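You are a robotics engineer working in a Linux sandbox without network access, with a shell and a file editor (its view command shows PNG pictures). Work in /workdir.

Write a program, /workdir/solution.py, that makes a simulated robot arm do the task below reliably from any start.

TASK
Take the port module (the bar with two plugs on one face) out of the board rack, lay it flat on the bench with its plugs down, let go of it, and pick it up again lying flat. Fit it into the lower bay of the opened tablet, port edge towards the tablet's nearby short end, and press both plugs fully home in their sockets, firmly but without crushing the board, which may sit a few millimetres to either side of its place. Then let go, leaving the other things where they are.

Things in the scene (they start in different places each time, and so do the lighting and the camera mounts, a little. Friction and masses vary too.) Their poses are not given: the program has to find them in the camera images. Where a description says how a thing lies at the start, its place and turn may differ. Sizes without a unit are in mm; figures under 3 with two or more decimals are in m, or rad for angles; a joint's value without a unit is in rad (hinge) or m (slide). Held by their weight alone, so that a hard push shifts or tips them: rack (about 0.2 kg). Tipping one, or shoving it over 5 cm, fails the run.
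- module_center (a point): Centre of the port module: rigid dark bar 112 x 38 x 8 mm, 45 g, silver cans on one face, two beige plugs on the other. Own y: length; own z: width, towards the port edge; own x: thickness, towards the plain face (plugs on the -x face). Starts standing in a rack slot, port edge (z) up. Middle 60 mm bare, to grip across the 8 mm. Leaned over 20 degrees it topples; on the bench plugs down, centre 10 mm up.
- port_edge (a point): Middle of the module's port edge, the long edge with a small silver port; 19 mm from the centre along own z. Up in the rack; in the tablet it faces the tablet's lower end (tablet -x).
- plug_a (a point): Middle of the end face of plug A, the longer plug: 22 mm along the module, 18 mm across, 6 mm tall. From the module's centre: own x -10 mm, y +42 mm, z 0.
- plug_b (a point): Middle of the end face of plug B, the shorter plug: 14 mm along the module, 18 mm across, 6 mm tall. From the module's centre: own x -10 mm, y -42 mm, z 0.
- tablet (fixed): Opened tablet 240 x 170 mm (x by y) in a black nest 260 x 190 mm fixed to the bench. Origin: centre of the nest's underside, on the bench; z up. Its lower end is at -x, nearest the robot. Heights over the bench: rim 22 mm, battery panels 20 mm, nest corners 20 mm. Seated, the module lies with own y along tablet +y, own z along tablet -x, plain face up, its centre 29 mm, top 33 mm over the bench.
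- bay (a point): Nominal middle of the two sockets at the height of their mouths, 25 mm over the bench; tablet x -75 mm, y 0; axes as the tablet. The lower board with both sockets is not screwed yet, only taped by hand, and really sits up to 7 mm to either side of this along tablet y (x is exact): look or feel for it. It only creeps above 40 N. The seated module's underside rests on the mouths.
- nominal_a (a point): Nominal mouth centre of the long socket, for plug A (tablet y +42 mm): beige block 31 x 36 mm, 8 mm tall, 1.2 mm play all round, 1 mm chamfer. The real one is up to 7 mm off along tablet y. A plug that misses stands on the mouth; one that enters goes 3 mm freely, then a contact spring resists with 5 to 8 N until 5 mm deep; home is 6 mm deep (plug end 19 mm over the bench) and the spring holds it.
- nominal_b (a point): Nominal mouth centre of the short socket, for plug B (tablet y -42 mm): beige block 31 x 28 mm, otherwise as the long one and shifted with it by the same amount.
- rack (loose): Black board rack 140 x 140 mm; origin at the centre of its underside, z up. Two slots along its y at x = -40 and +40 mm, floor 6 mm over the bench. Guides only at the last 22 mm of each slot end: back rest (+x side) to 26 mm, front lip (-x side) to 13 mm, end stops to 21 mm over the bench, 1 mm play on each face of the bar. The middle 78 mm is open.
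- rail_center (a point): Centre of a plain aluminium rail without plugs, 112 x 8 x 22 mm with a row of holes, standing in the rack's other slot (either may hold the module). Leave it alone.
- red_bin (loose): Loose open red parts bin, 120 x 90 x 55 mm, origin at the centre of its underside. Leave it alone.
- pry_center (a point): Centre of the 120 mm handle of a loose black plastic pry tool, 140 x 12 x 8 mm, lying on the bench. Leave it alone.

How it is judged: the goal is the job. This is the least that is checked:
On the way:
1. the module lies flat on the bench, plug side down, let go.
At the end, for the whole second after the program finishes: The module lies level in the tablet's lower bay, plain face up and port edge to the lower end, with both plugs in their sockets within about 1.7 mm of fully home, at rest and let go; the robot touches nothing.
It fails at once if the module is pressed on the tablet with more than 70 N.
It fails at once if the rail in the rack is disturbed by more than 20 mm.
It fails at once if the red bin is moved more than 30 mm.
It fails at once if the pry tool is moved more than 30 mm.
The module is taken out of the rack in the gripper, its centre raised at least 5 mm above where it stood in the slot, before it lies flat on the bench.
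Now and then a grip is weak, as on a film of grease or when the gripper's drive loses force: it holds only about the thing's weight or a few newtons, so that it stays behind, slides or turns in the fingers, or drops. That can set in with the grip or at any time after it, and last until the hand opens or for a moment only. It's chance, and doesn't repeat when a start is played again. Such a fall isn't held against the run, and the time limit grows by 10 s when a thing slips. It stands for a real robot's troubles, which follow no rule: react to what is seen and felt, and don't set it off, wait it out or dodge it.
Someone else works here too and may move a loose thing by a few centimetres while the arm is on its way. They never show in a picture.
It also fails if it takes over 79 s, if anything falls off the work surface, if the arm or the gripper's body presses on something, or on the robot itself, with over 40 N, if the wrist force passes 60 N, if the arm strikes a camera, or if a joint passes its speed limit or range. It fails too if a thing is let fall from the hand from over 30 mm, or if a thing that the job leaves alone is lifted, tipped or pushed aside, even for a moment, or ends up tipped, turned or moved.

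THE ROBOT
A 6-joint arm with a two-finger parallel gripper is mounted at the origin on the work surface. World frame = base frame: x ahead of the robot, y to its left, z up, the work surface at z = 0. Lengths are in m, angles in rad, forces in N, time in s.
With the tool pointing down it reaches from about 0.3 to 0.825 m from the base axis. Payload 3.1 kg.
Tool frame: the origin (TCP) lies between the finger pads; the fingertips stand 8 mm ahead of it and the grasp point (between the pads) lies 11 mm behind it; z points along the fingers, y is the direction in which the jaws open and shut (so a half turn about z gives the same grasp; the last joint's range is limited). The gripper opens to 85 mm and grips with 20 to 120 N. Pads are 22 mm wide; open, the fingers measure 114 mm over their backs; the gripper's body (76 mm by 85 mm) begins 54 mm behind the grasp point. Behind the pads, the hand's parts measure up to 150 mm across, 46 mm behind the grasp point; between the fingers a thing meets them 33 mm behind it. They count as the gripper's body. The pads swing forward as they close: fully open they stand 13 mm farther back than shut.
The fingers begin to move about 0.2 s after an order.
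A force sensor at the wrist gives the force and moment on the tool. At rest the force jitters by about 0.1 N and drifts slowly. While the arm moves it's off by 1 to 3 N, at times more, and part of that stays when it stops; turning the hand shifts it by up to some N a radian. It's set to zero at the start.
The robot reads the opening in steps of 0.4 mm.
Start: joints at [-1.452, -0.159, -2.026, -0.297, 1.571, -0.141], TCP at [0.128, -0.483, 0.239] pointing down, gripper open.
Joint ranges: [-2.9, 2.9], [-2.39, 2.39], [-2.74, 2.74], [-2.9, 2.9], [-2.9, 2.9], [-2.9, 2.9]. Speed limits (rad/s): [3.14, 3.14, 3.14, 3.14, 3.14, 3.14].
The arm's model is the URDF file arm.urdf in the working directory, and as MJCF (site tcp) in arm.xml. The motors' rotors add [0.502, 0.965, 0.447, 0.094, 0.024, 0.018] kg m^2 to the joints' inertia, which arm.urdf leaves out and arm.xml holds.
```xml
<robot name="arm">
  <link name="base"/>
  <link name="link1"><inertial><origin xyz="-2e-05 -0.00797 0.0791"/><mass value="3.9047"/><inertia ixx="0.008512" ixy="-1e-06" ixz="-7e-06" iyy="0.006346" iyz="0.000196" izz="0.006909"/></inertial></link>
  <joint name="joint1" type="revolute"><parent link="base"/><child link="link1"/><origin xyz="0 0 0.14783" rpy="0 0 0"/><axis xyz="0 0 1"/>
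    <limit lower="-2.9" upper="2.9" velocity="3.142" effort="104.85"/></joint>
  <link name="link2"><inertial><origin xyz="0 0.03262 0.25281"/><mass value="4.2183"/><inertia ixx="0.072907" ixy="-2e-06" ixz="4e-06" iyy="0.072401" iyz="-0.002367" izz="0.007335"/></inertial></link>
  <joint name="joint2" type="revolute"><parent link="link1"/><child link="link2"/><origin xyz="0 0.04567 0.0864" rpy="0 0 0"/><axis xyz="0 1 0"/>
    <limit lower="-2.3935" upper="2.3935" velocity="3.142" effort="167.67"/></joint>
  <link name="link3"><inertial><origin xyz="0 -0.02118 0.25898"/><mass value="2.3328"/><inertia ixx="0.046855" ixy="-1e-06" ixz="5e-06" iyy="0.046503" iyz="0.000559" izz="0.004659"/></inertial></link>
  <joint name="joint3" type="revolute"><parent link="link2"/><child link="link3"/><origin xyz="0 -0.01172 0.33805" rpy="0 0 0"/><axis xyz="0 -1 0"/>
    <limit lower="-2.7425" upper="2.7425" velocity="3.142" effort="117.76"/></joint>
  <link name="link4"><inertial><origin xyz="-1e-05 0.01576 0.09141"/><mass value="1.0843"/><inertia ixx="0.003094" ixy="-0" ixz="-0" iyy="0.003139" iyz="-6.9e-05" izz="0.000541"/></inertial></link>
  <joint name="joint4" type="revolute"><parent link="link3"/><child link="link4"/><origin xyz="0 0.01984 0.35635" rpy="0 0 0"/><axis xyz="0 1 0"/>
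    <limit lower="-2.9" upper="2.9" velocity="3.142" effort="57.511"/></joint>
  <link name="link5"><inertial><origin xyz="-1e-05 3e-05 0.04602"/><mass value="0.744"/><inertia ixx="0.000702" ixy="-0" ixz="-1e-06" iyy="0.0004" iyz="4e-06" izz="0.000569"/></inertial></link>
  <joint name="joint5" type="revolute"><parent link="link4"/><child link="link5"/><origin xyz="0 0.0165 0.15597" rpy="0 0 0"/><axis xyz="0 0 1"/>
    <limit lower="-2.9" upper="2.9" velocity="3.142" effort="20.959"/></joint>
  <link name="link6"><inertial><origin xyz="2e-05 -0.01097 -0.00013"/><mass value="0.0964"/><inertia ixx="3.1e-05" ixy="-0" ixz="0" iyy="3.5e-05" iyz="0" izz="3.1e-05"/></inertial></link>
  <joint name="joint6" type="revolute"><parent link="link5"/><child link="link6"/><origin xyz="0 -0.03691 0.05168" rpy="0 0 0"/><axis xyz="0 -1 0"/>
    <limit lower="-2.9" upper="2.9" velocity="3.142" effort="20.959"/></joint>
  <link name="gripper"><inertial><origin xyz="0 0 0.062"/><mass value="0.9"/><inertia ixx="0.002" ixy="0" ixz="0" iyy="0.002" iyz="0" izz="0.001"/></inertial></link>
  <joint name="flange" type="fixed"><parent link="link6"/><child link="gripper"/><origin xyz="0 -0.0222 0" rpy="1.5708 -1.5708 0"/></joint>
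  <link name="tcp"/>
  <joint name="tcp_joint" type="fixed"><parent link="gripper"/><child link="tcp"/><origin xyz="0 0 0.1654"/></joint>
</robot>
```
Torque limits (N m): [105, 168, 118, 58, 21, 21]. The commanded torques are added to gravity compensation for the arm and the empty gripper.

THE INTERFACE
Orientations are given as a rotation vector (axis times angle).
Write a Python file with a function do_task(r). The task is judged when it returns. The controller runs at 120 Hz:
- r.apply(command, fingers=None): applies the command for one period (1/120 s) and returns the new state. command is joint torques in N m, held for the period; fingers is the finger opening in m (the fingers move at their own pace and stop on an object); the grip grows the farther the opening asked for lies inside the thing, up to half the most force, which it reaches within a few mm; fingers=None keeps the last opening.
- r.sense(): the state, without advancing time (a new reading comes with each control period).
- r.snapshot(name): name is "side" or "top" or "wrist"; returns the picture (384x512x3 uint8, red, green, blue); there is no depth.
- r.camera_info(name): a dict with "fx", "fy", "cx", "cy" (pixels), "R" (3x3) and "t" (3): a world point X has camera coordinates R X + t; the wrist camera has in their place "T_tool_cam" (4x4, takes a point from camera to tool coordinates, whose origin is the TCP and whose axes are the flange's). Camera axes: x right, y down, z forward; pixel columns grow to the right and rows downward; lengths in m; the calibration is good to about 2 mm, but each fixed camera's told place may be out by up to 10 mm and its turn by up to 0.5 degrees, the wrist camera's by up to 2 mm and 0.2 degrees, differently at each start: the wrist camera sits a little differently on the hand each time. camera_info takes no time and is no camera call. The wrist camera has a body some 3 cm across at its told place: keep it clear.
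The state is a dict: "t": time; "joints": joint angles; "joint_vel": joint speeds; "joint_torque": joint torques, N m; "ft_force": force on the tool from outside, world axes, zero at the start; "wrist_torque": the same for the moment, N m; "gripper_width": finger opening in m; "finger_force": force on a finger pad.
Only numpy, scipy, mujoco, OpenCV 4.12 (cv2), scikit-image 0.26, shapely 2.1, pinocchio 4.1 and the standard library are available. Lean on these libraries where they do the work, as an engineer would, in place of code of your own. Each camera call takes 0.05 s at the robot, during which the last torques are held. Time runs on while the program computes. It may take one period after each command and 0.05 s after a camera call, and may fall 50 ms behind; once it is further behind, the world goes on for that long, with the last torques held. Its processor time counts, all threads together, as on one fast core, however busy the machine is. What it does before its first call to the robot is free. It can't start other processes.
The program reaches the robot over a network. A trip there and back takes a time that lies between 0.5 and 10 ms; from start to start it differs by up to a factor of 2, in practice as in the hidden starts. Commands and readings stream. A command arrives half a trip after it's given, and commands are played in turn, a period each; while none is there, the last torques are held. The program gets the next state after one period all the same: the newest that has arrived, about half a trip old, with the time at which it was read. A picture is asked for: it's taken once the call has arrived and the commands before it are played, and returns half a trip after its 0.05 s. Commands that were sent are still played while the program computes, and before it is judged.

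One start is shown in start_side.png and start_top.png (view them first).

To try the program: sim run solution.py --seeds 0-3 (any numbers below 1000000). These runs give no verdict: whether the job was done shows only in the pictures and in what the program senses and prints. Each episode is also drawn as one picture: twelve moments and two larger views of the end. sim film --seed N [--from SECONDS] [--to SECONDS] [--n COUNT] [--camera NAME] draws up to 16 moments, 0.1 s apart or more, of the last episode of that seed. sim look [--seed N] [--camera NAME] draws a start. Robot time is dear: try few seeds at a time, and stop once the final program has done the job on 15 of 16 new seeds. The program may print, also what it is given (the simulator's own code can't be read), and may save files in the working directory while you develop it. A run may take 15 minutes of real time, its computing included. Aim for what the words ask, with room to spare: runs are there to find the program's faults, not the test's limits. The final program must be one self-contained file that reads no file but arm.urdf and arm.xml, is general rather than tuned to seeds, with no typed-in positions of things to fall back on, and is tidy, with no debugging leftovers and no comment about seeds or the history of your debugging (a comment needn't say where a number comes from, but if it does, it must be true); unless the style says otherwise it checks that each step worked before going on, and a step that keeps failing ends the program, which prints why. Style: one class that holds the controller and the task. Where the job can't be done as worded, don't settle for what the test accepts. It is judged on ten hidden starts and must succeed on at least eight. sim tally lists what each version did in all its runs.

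View /workdir/start_side.png

View /workdir/start_top.png

```bash
cd /workdir; ls -la; cat arm.xml; sim --help; nproc
```

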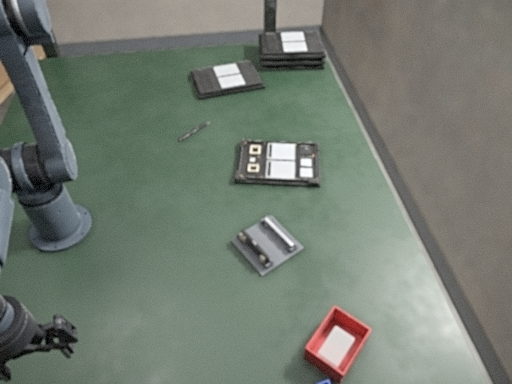

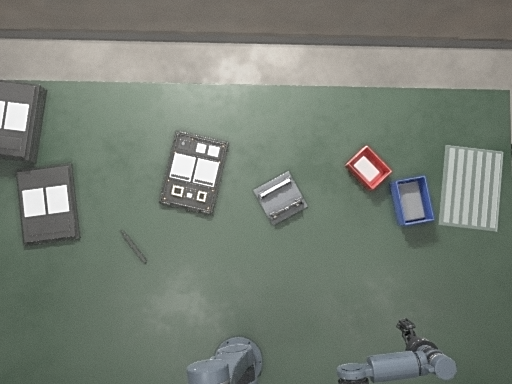

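```text
total 548
drwxr-xr-x  3 agent agent   4096 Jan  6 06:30 .
drwxr-xr-x 23 root  root    4096 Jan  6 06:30 ..
-rw-r--r--  1 agent agent   3044 Jan  1  1970 arm.urdf
-rw-r--r--  1 agent agent   2083 Jan  1  1970 arm.xml
drwxr-xr-x  2 agent agent   4096 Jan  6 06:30 pics
-rw-r--r--  1 agent agent 282124 Jan  1  1970 start_side.png
-rw-r--r--  1 agent agent 257910 Jan  1  1970 start_top.png
<mujoco model="arm">
  <compiler angle="radian" eulerseq="XYZ"/>
  <worldbody>
    <body name="link1" pos="0 0 0.14783" euler="0 0 0">
      <joint name="joint1" axis="0 0 1" range="-2.9 2.9" armature="0.502"/>
      <inertial pos="-2e-05 -0.00797 0.0791" mass="3.9047" fullinertia="0.008512 0.006346 0.006909 -1e-06 -7e-06 0.000196"/>
      <body name="link2" pos="0 0.04567 0.0864" euler="0 0 0">
        <joint name="joint2" axis="0 1 0" range="-2.3935 2.3935" armature="0.965"/>
        <inertial pos="0 0.03262 0.25281" mass="4.2183" fullinertia="0.072907 0.072401 0.007335 -2e-06 4e-06 -0.002367"/>
        <body name="link3" pos="0 -0.01172 0.33805" euler="0 0 0">
          <joint name="joint3" axis="0 -1 0" range="-2.7425 2.7425" armature="0.447"/>
          <inertial pos="0 -0.02118 0.25898" mass="2.3328" fullinertia="0.046855 0.046503 0.004659 -1e-06 5e-06 0.000559"/>
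          <body name="link4" pos="0 0.01984 0.35635" euler="0 0 0">
            <joint name="joint4" axis="0 1 0" range="-2.9 2.9" armature="0.0941"/>
            <inertial pos="-1e-05 0.01576 0.09141" mass="1.0843" fullinertia="0.003094 0.003139 0.000541 -0 -0 -6.9e-05"/>
            <body name="link5" pos="0 0.0165 0.15597" euler="0 0 0">
              <joint name="joint5" axis="0 0 1" range="-2.9 2.9" armature="0.0243"/>
              <inertial pos="-1e-05 3e-05 0.04602" mass="0.744" fullinertia="0.000702 0.0004 0.000569 -0 -1e-06 4e-06"/>
              <body name="link6" pos="0 -0.03691 0.05168" euler="0 0 0">
                <joint name="joint6" axis="0 -1 0" range="-2.9 2.9" armature="0.018"/>
                <inertial pos="2e-05 -0.01097 -0.00013" mass="0.0964" fullinertia="3.1e-05 3.5e-05 3.1e-05 -0 0 0"/>
                <body name="gripper" pos="0 -0.0222 0" euler="1.5708 -1.5708 0">
                  <inertial pos="0 0 0.062" mass="0.9" diaginertia="0.002 0.002 0.001"/>
                  <site name="tcp" pos="0 0 0.1654"/>
                </body>
              </body>
            </body>
          </body>
        </body>
      </body>
    </body>
  </worldbody>
</mujoco>usage: sim [-h] {run,look,film,tally} ...

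positional arguments:
  {run,look,film,tally}

options:
  -h, --help            show this help message and exit
4
```

```bash
cd /workdir; sim run --help; sim look --help; sim film --help; sim tally --help; ls pics; for s in 1 2 3 4 5 6; do sim look --seed $s --camera top; done; ls pics; python -V
```

```text
usage: sim run [-h] [--seeds SEEDS] [--film] program

positional arguments:
  program

options:
  -h, --help     show this help message and exit
  --seeds SEEDS
  --film
usage: sim look [-h] [--seed SEED] [--camera CAMERA]

options:
  -h, --help       show this help message and exit
  --seed SEED
  --camera CAMERA
usage: sim film [-h] [--seed SEED] [--from START] [--to STOP] [--n N]
                [--camera CAMERA]

options:
  -h, --help       show this help message and exit
  --seed SEED
  --from START
  --to STOP
  --n N
  --camera CAMERA
usage: sim tally [-h] [program]

positional arguments:
  program

options:
  -h, --help  show this help message and exit
picture: /workdir/pics/look_1.png
picture: /workdir/pics/look_2.png
picture: /workdir/pics/look_3.png
picture: /workdir/pics/look_4.png
picture: /workdir/pics/look_5.png
picture: /workdir/pics/look_6.png
look_1.png
look_2.png
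look_3.png
look_4.png
look_5.png
look_6.png
Python 3.13.15
```

```bash
cd /workdir; python -c "
import cv2,numpy as np
ims=[cv2.imread(f'pics/look_{i}.png') for i in range(1,7)]
print(ims[0].shape)
cv2.imwrite('m.png',np.vstack([np.hstack(ims[:3]),np.hstack(ims[3:])]))"
```

View /workdir/m.png

```text
(384, 512, 3)
```

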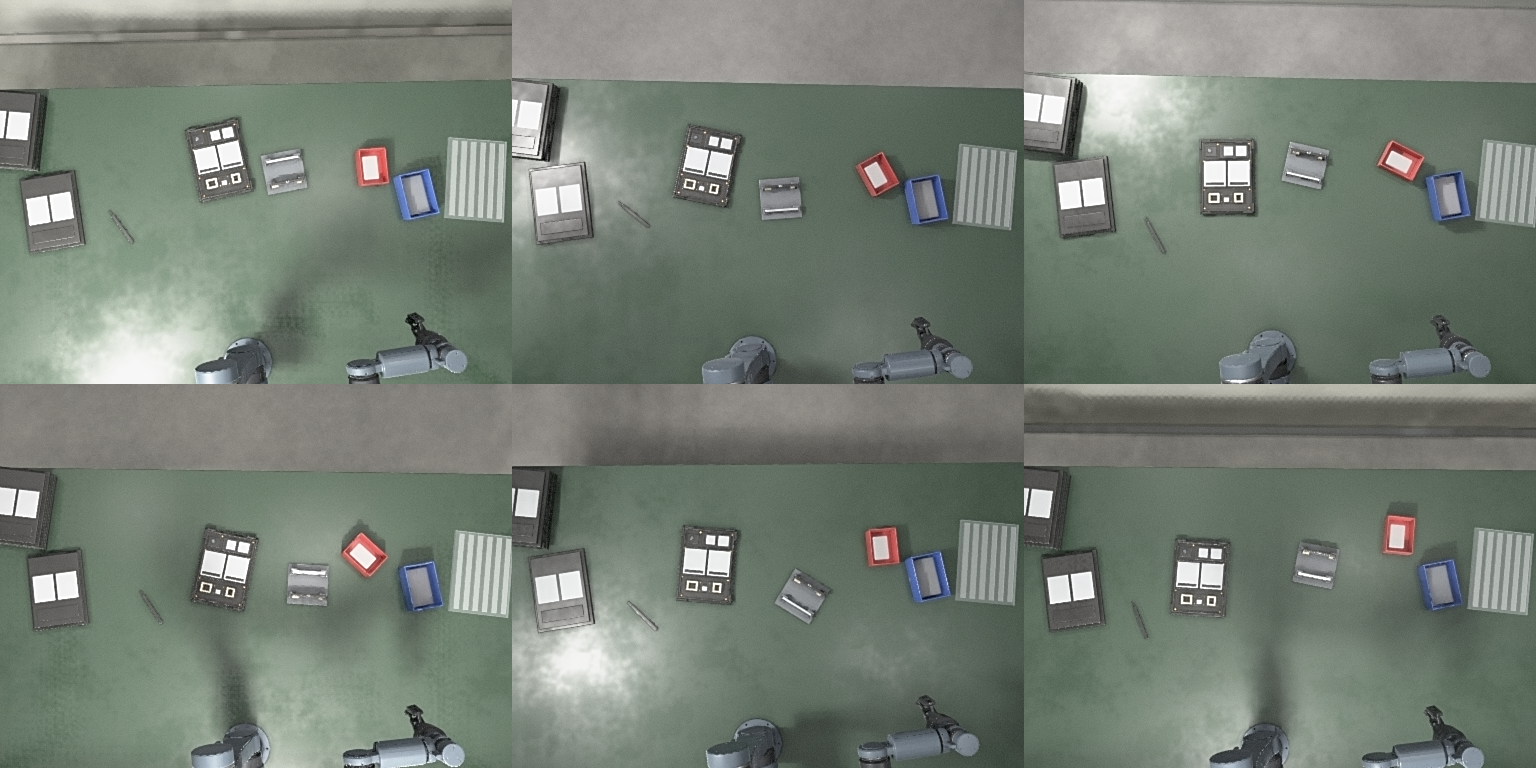

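```bash
cd /workdir; mkdir -p dev; cat > dev/p0.py <<'E'
import numpy as np, cv2, pickle
def do_task(r):
    np.set_printoptions(precision=4,suppress=True)
    print(r.sense())
    for n in ['side','top','wrist']:
        print(n,r.camera_info(n))
        cv2.imwrite(f'dev/p0_{n}.png',r.snapshot(n)[:,:,::-1])
    for i in range(60): s=r.apply(np.zeros(6))
    print(s)
    for j in range(6):
        for k in range(400):
            u=np.zeros(6);u[j]=k*(0.03 if j<3 else 0.01)
            s=r.apply(u)
            if abs(s['joint_vel'][j])>0.03: break
        print(j,u[j],s['joint_vel'])
        for i in range(30): s=r.apply(np.zeros(6))
        print(s['joint_vel'])
E
time sim run dev/p0.py --seeds 0
```

```text
seed 0: ran (15.34 s)
  peaks (forces smoothed over 0.04 s; joint_speed as a share of its limit): {'wrist_N': 4.12, 'joint_speed': 0.04}
  printed:
    {'t': 0.0, 'joints': array([-1.4518, -0.1541, -2.032 , -0.29  ,  1.5728, -0.141 ]), 'joint_vel': array([ 0.0009, -0.0005, -0.0019, -0.0008, -0.0016, -0.0001]), 'joint_torque': array([  0.0142, -14.0265,  18.2393,  -4.466 ,  -0.0012,   0.007 ]), 'ft_force': array([0., 0., 0.]), 'wrist_torque': array([-0.    , -0.0005,  0.0003]), 'finger_force': 0.0, 'gripper_width': 0.08552699999999999}
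    side {'fx': 415.8762084025391, 'fy': 415.8762084025391, 'cx': 253.6946735922701, 'cy': 191.8109657496498, 'R': array([[ 0.987 , -0.1606,  0.0023],
           [-0.1155, -0.72  , -0.6843],
           [ 0.1116,  0.6752, -0.7292]]), 't': array([-0.557 ,  0.0941,  1.123 ])}
    top {'fx': 478.54769242097996, 'fy': 478.54769242097996, 'cx': 246.48490794915693, 'cy': 193.4691523996296, 'R': array([[-0.0102, -0.9999,  0.0008],
           [-0.9976,  0.0101, -0.0684],
           [ 0.0684, -0.0015, -0.9977]]), 't': array([-0.0079,  0.5673,  1.5927])}
    wrist {'fx': 351.62394615161384, 'fy': 351.62394615161384, 'cx': 256.49850697135776, 'cy': 194.1045222525704, 'T_tool_cam': array([[ 0.0011, -0.9486, -0.3166,  0.081 ],
           [ 1.    ,  0.0011,  0.    , -0.0074],
           [ 0.0003, -0.3166,  0.9486, -0.1352],
           [ 0.    ,  0.    ,  0.    ,  1.    ]])}
    {'t': 0.65, 'joints': array([-1.4518, -0.1528, -2.0332, -0.2892,  1.5728, -0.141 ]), 'joint_vel': array([-0.0016, -0.0018,  0.0006, -0.0005, -0.0001, -0.0001]), 'joint_torque': array([  0.0252, -15.2907,  19.5199,  -4.4724,   0.0084,  -0.0014]), 'ft_force': array([-0.2403,  0.7973, -3.953 ]), 'wrist_torque': array([ 0.033 ,  0.0107, -0.0011]), 'finger_force': 0.0, 'gripper_width': 0.08552699999999999}
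    0 5.34 [ 0.0304 -0.0008 -0.0001 -0.0016 -0.001   0.0005]
    [-0.0005  0.002   0.0005  0.0007 -0.0007  0.0003]
    1 10.41 [ 0.0005  0.0301  0.0019  0.0001 -0.002  -0.0013]
    [ 0.0008  0.0007  0.0009 -0.0005  0.0007 -0.0006]
    2 9.6 [-0.001  -0.0002  0.0351  0.0002 -0.0013 -0.0002]
    [ 0.0006 -0.0009  0.0004 -0.0012 -0.0003  0.0008]
    3 3.52 [ 0.0003  0.0003 -0.0023  0.0443  0.0001 -0.0009]
    [-0.0005  0.0005 -0.0016 -0.0011 -0.0004  0.    ]
    4 1.04 [ 0.0012 -0.0004  0.0008 -0.0012  0.0547  0.    ]
    [ 0.0003  0.0027 -0.0027 -0.0006  0.002  -0.0004]
    5 1.2 [0.0013 0.0005 0.0008 0.0014 0.0006 0.1091]
    [ 0.0008  0.0016 -0.001   0.0007  0.0003 -0.0011]
seed 0 drawn, picture: /workdir/pics/film_1_0.png
1 run

real	0m13.090s
user	0m0.021s
sys	0m0.010s
```

View /workdir/dev/p0_wrist.png

View /workdir/pics/film_1_0.png

```bash
cd /workdir; python -c "
import mujoco,numpy as np
np.set_printoptions(precision=3,suppress=True)
m=mujoco.MjModel.from_xml_path('arm.xml');d=mujoco.MjData(m)
d.qpos[:]=[-1.452, -0.159, -2.026, -0.297, 1.571, -0.141]
mujoco.mj_forward(m,d);print(d.site_xpos,d.site_xmat.reshape(3,3),d.xpos,d.qfrc_bias,mujoco.__version__)
M=np.zeros((6,6));mujoco.mj_fullM(m,M,d.qM);print(M)
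"
```

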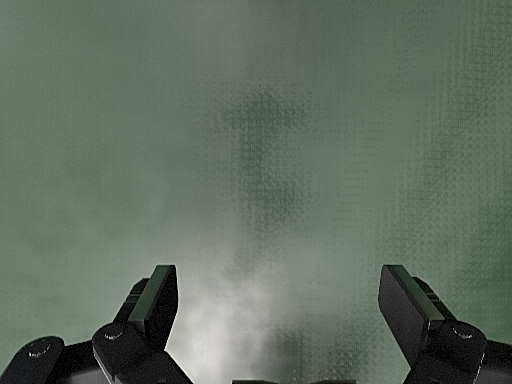

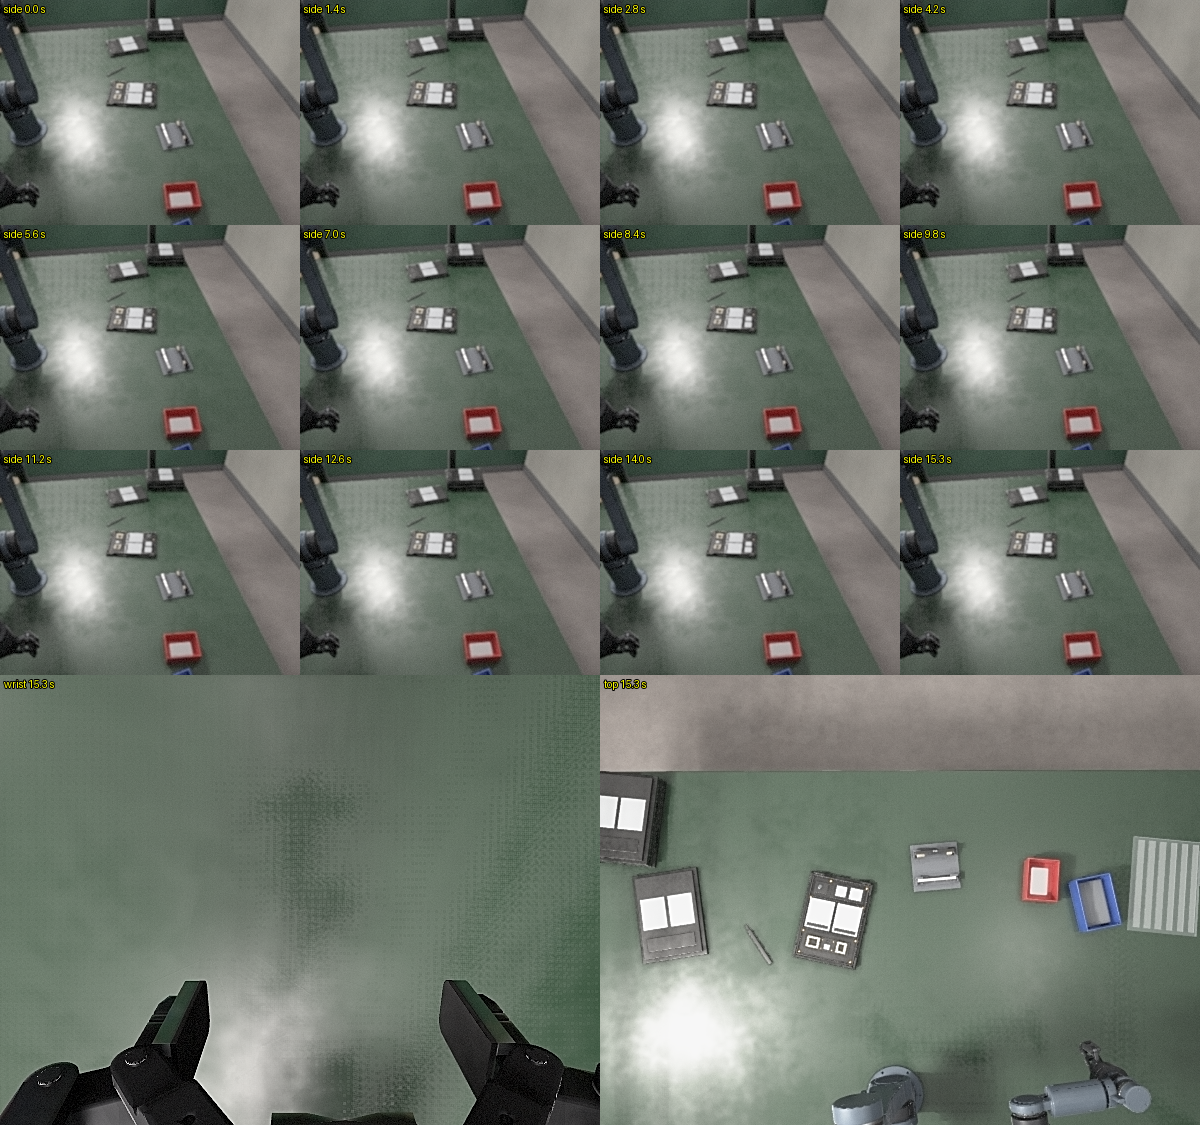

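```text
[[ 0.129 -0.483  0.24 ]] [[ 0.257 -0.966  0.   ]
 [-0.966 -0.257 -0.001]
 [ 0.001 -0.    -1.   ]] [[ 0.     0.     0.   ]
 [ 0.     0.     0.148]
 [ 0.045  0.005  0.234]
 [ 0.027  0.057  0.568]
 [ 0.087 -0.279  0.464]
 [ 0.122 -0.432  0.464]
 [ 0.128 -0.483  0.427]
 [ 0.128 -0.483  0.405]] [  0.    -15.226  19.59   -4.477   0.      0.   ] 3.10.0
Traceback (most recent call last):
  File "<string>", line 7, in <module>
    M=np.zeros((6,6));mujoco.mj_fullM(m,M,d.qM);print(M)
                      ~~~~~~~~~~~~~~~^^^^^^^^^^
TypeError: mj_fullM(): incompatible function arguments. The following argument types are supported:
    1. (m: mujoco._structs.MjModel, d: mujoco._structs.MjData, dst: typing.Annotated[numpy.typing.NDArray[numpy.float64], "[m, n]", "flags.writeable", "flags.c_contiguous"]) -> None

Invoked with: <mujoco._structs.MjModel object at 0x7f3c38135530>, array([[0., 0., 0., 0., 0., 0.],
       [0., 0., 0., 0., 0., 0.],
       [0., 0., 0., 0., 0., 0.],
       [0., 0., 0., 0., 0., 0.],
       [0., 0., 0., 0., 0., 0.],
       [0., 0., 0., 0., 0., 0.]]), array([ 1.279,  2.291, -0.13 ,  1.445, -0.696, -0.031,  0.196, -0.269,
        0.207,  0.008,  0.04 , -0.   ,  0.   , -0.   ,  0.056,  0.019,
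        0.   ,  0.   , -0.   ,  0.   , -0.001])
```

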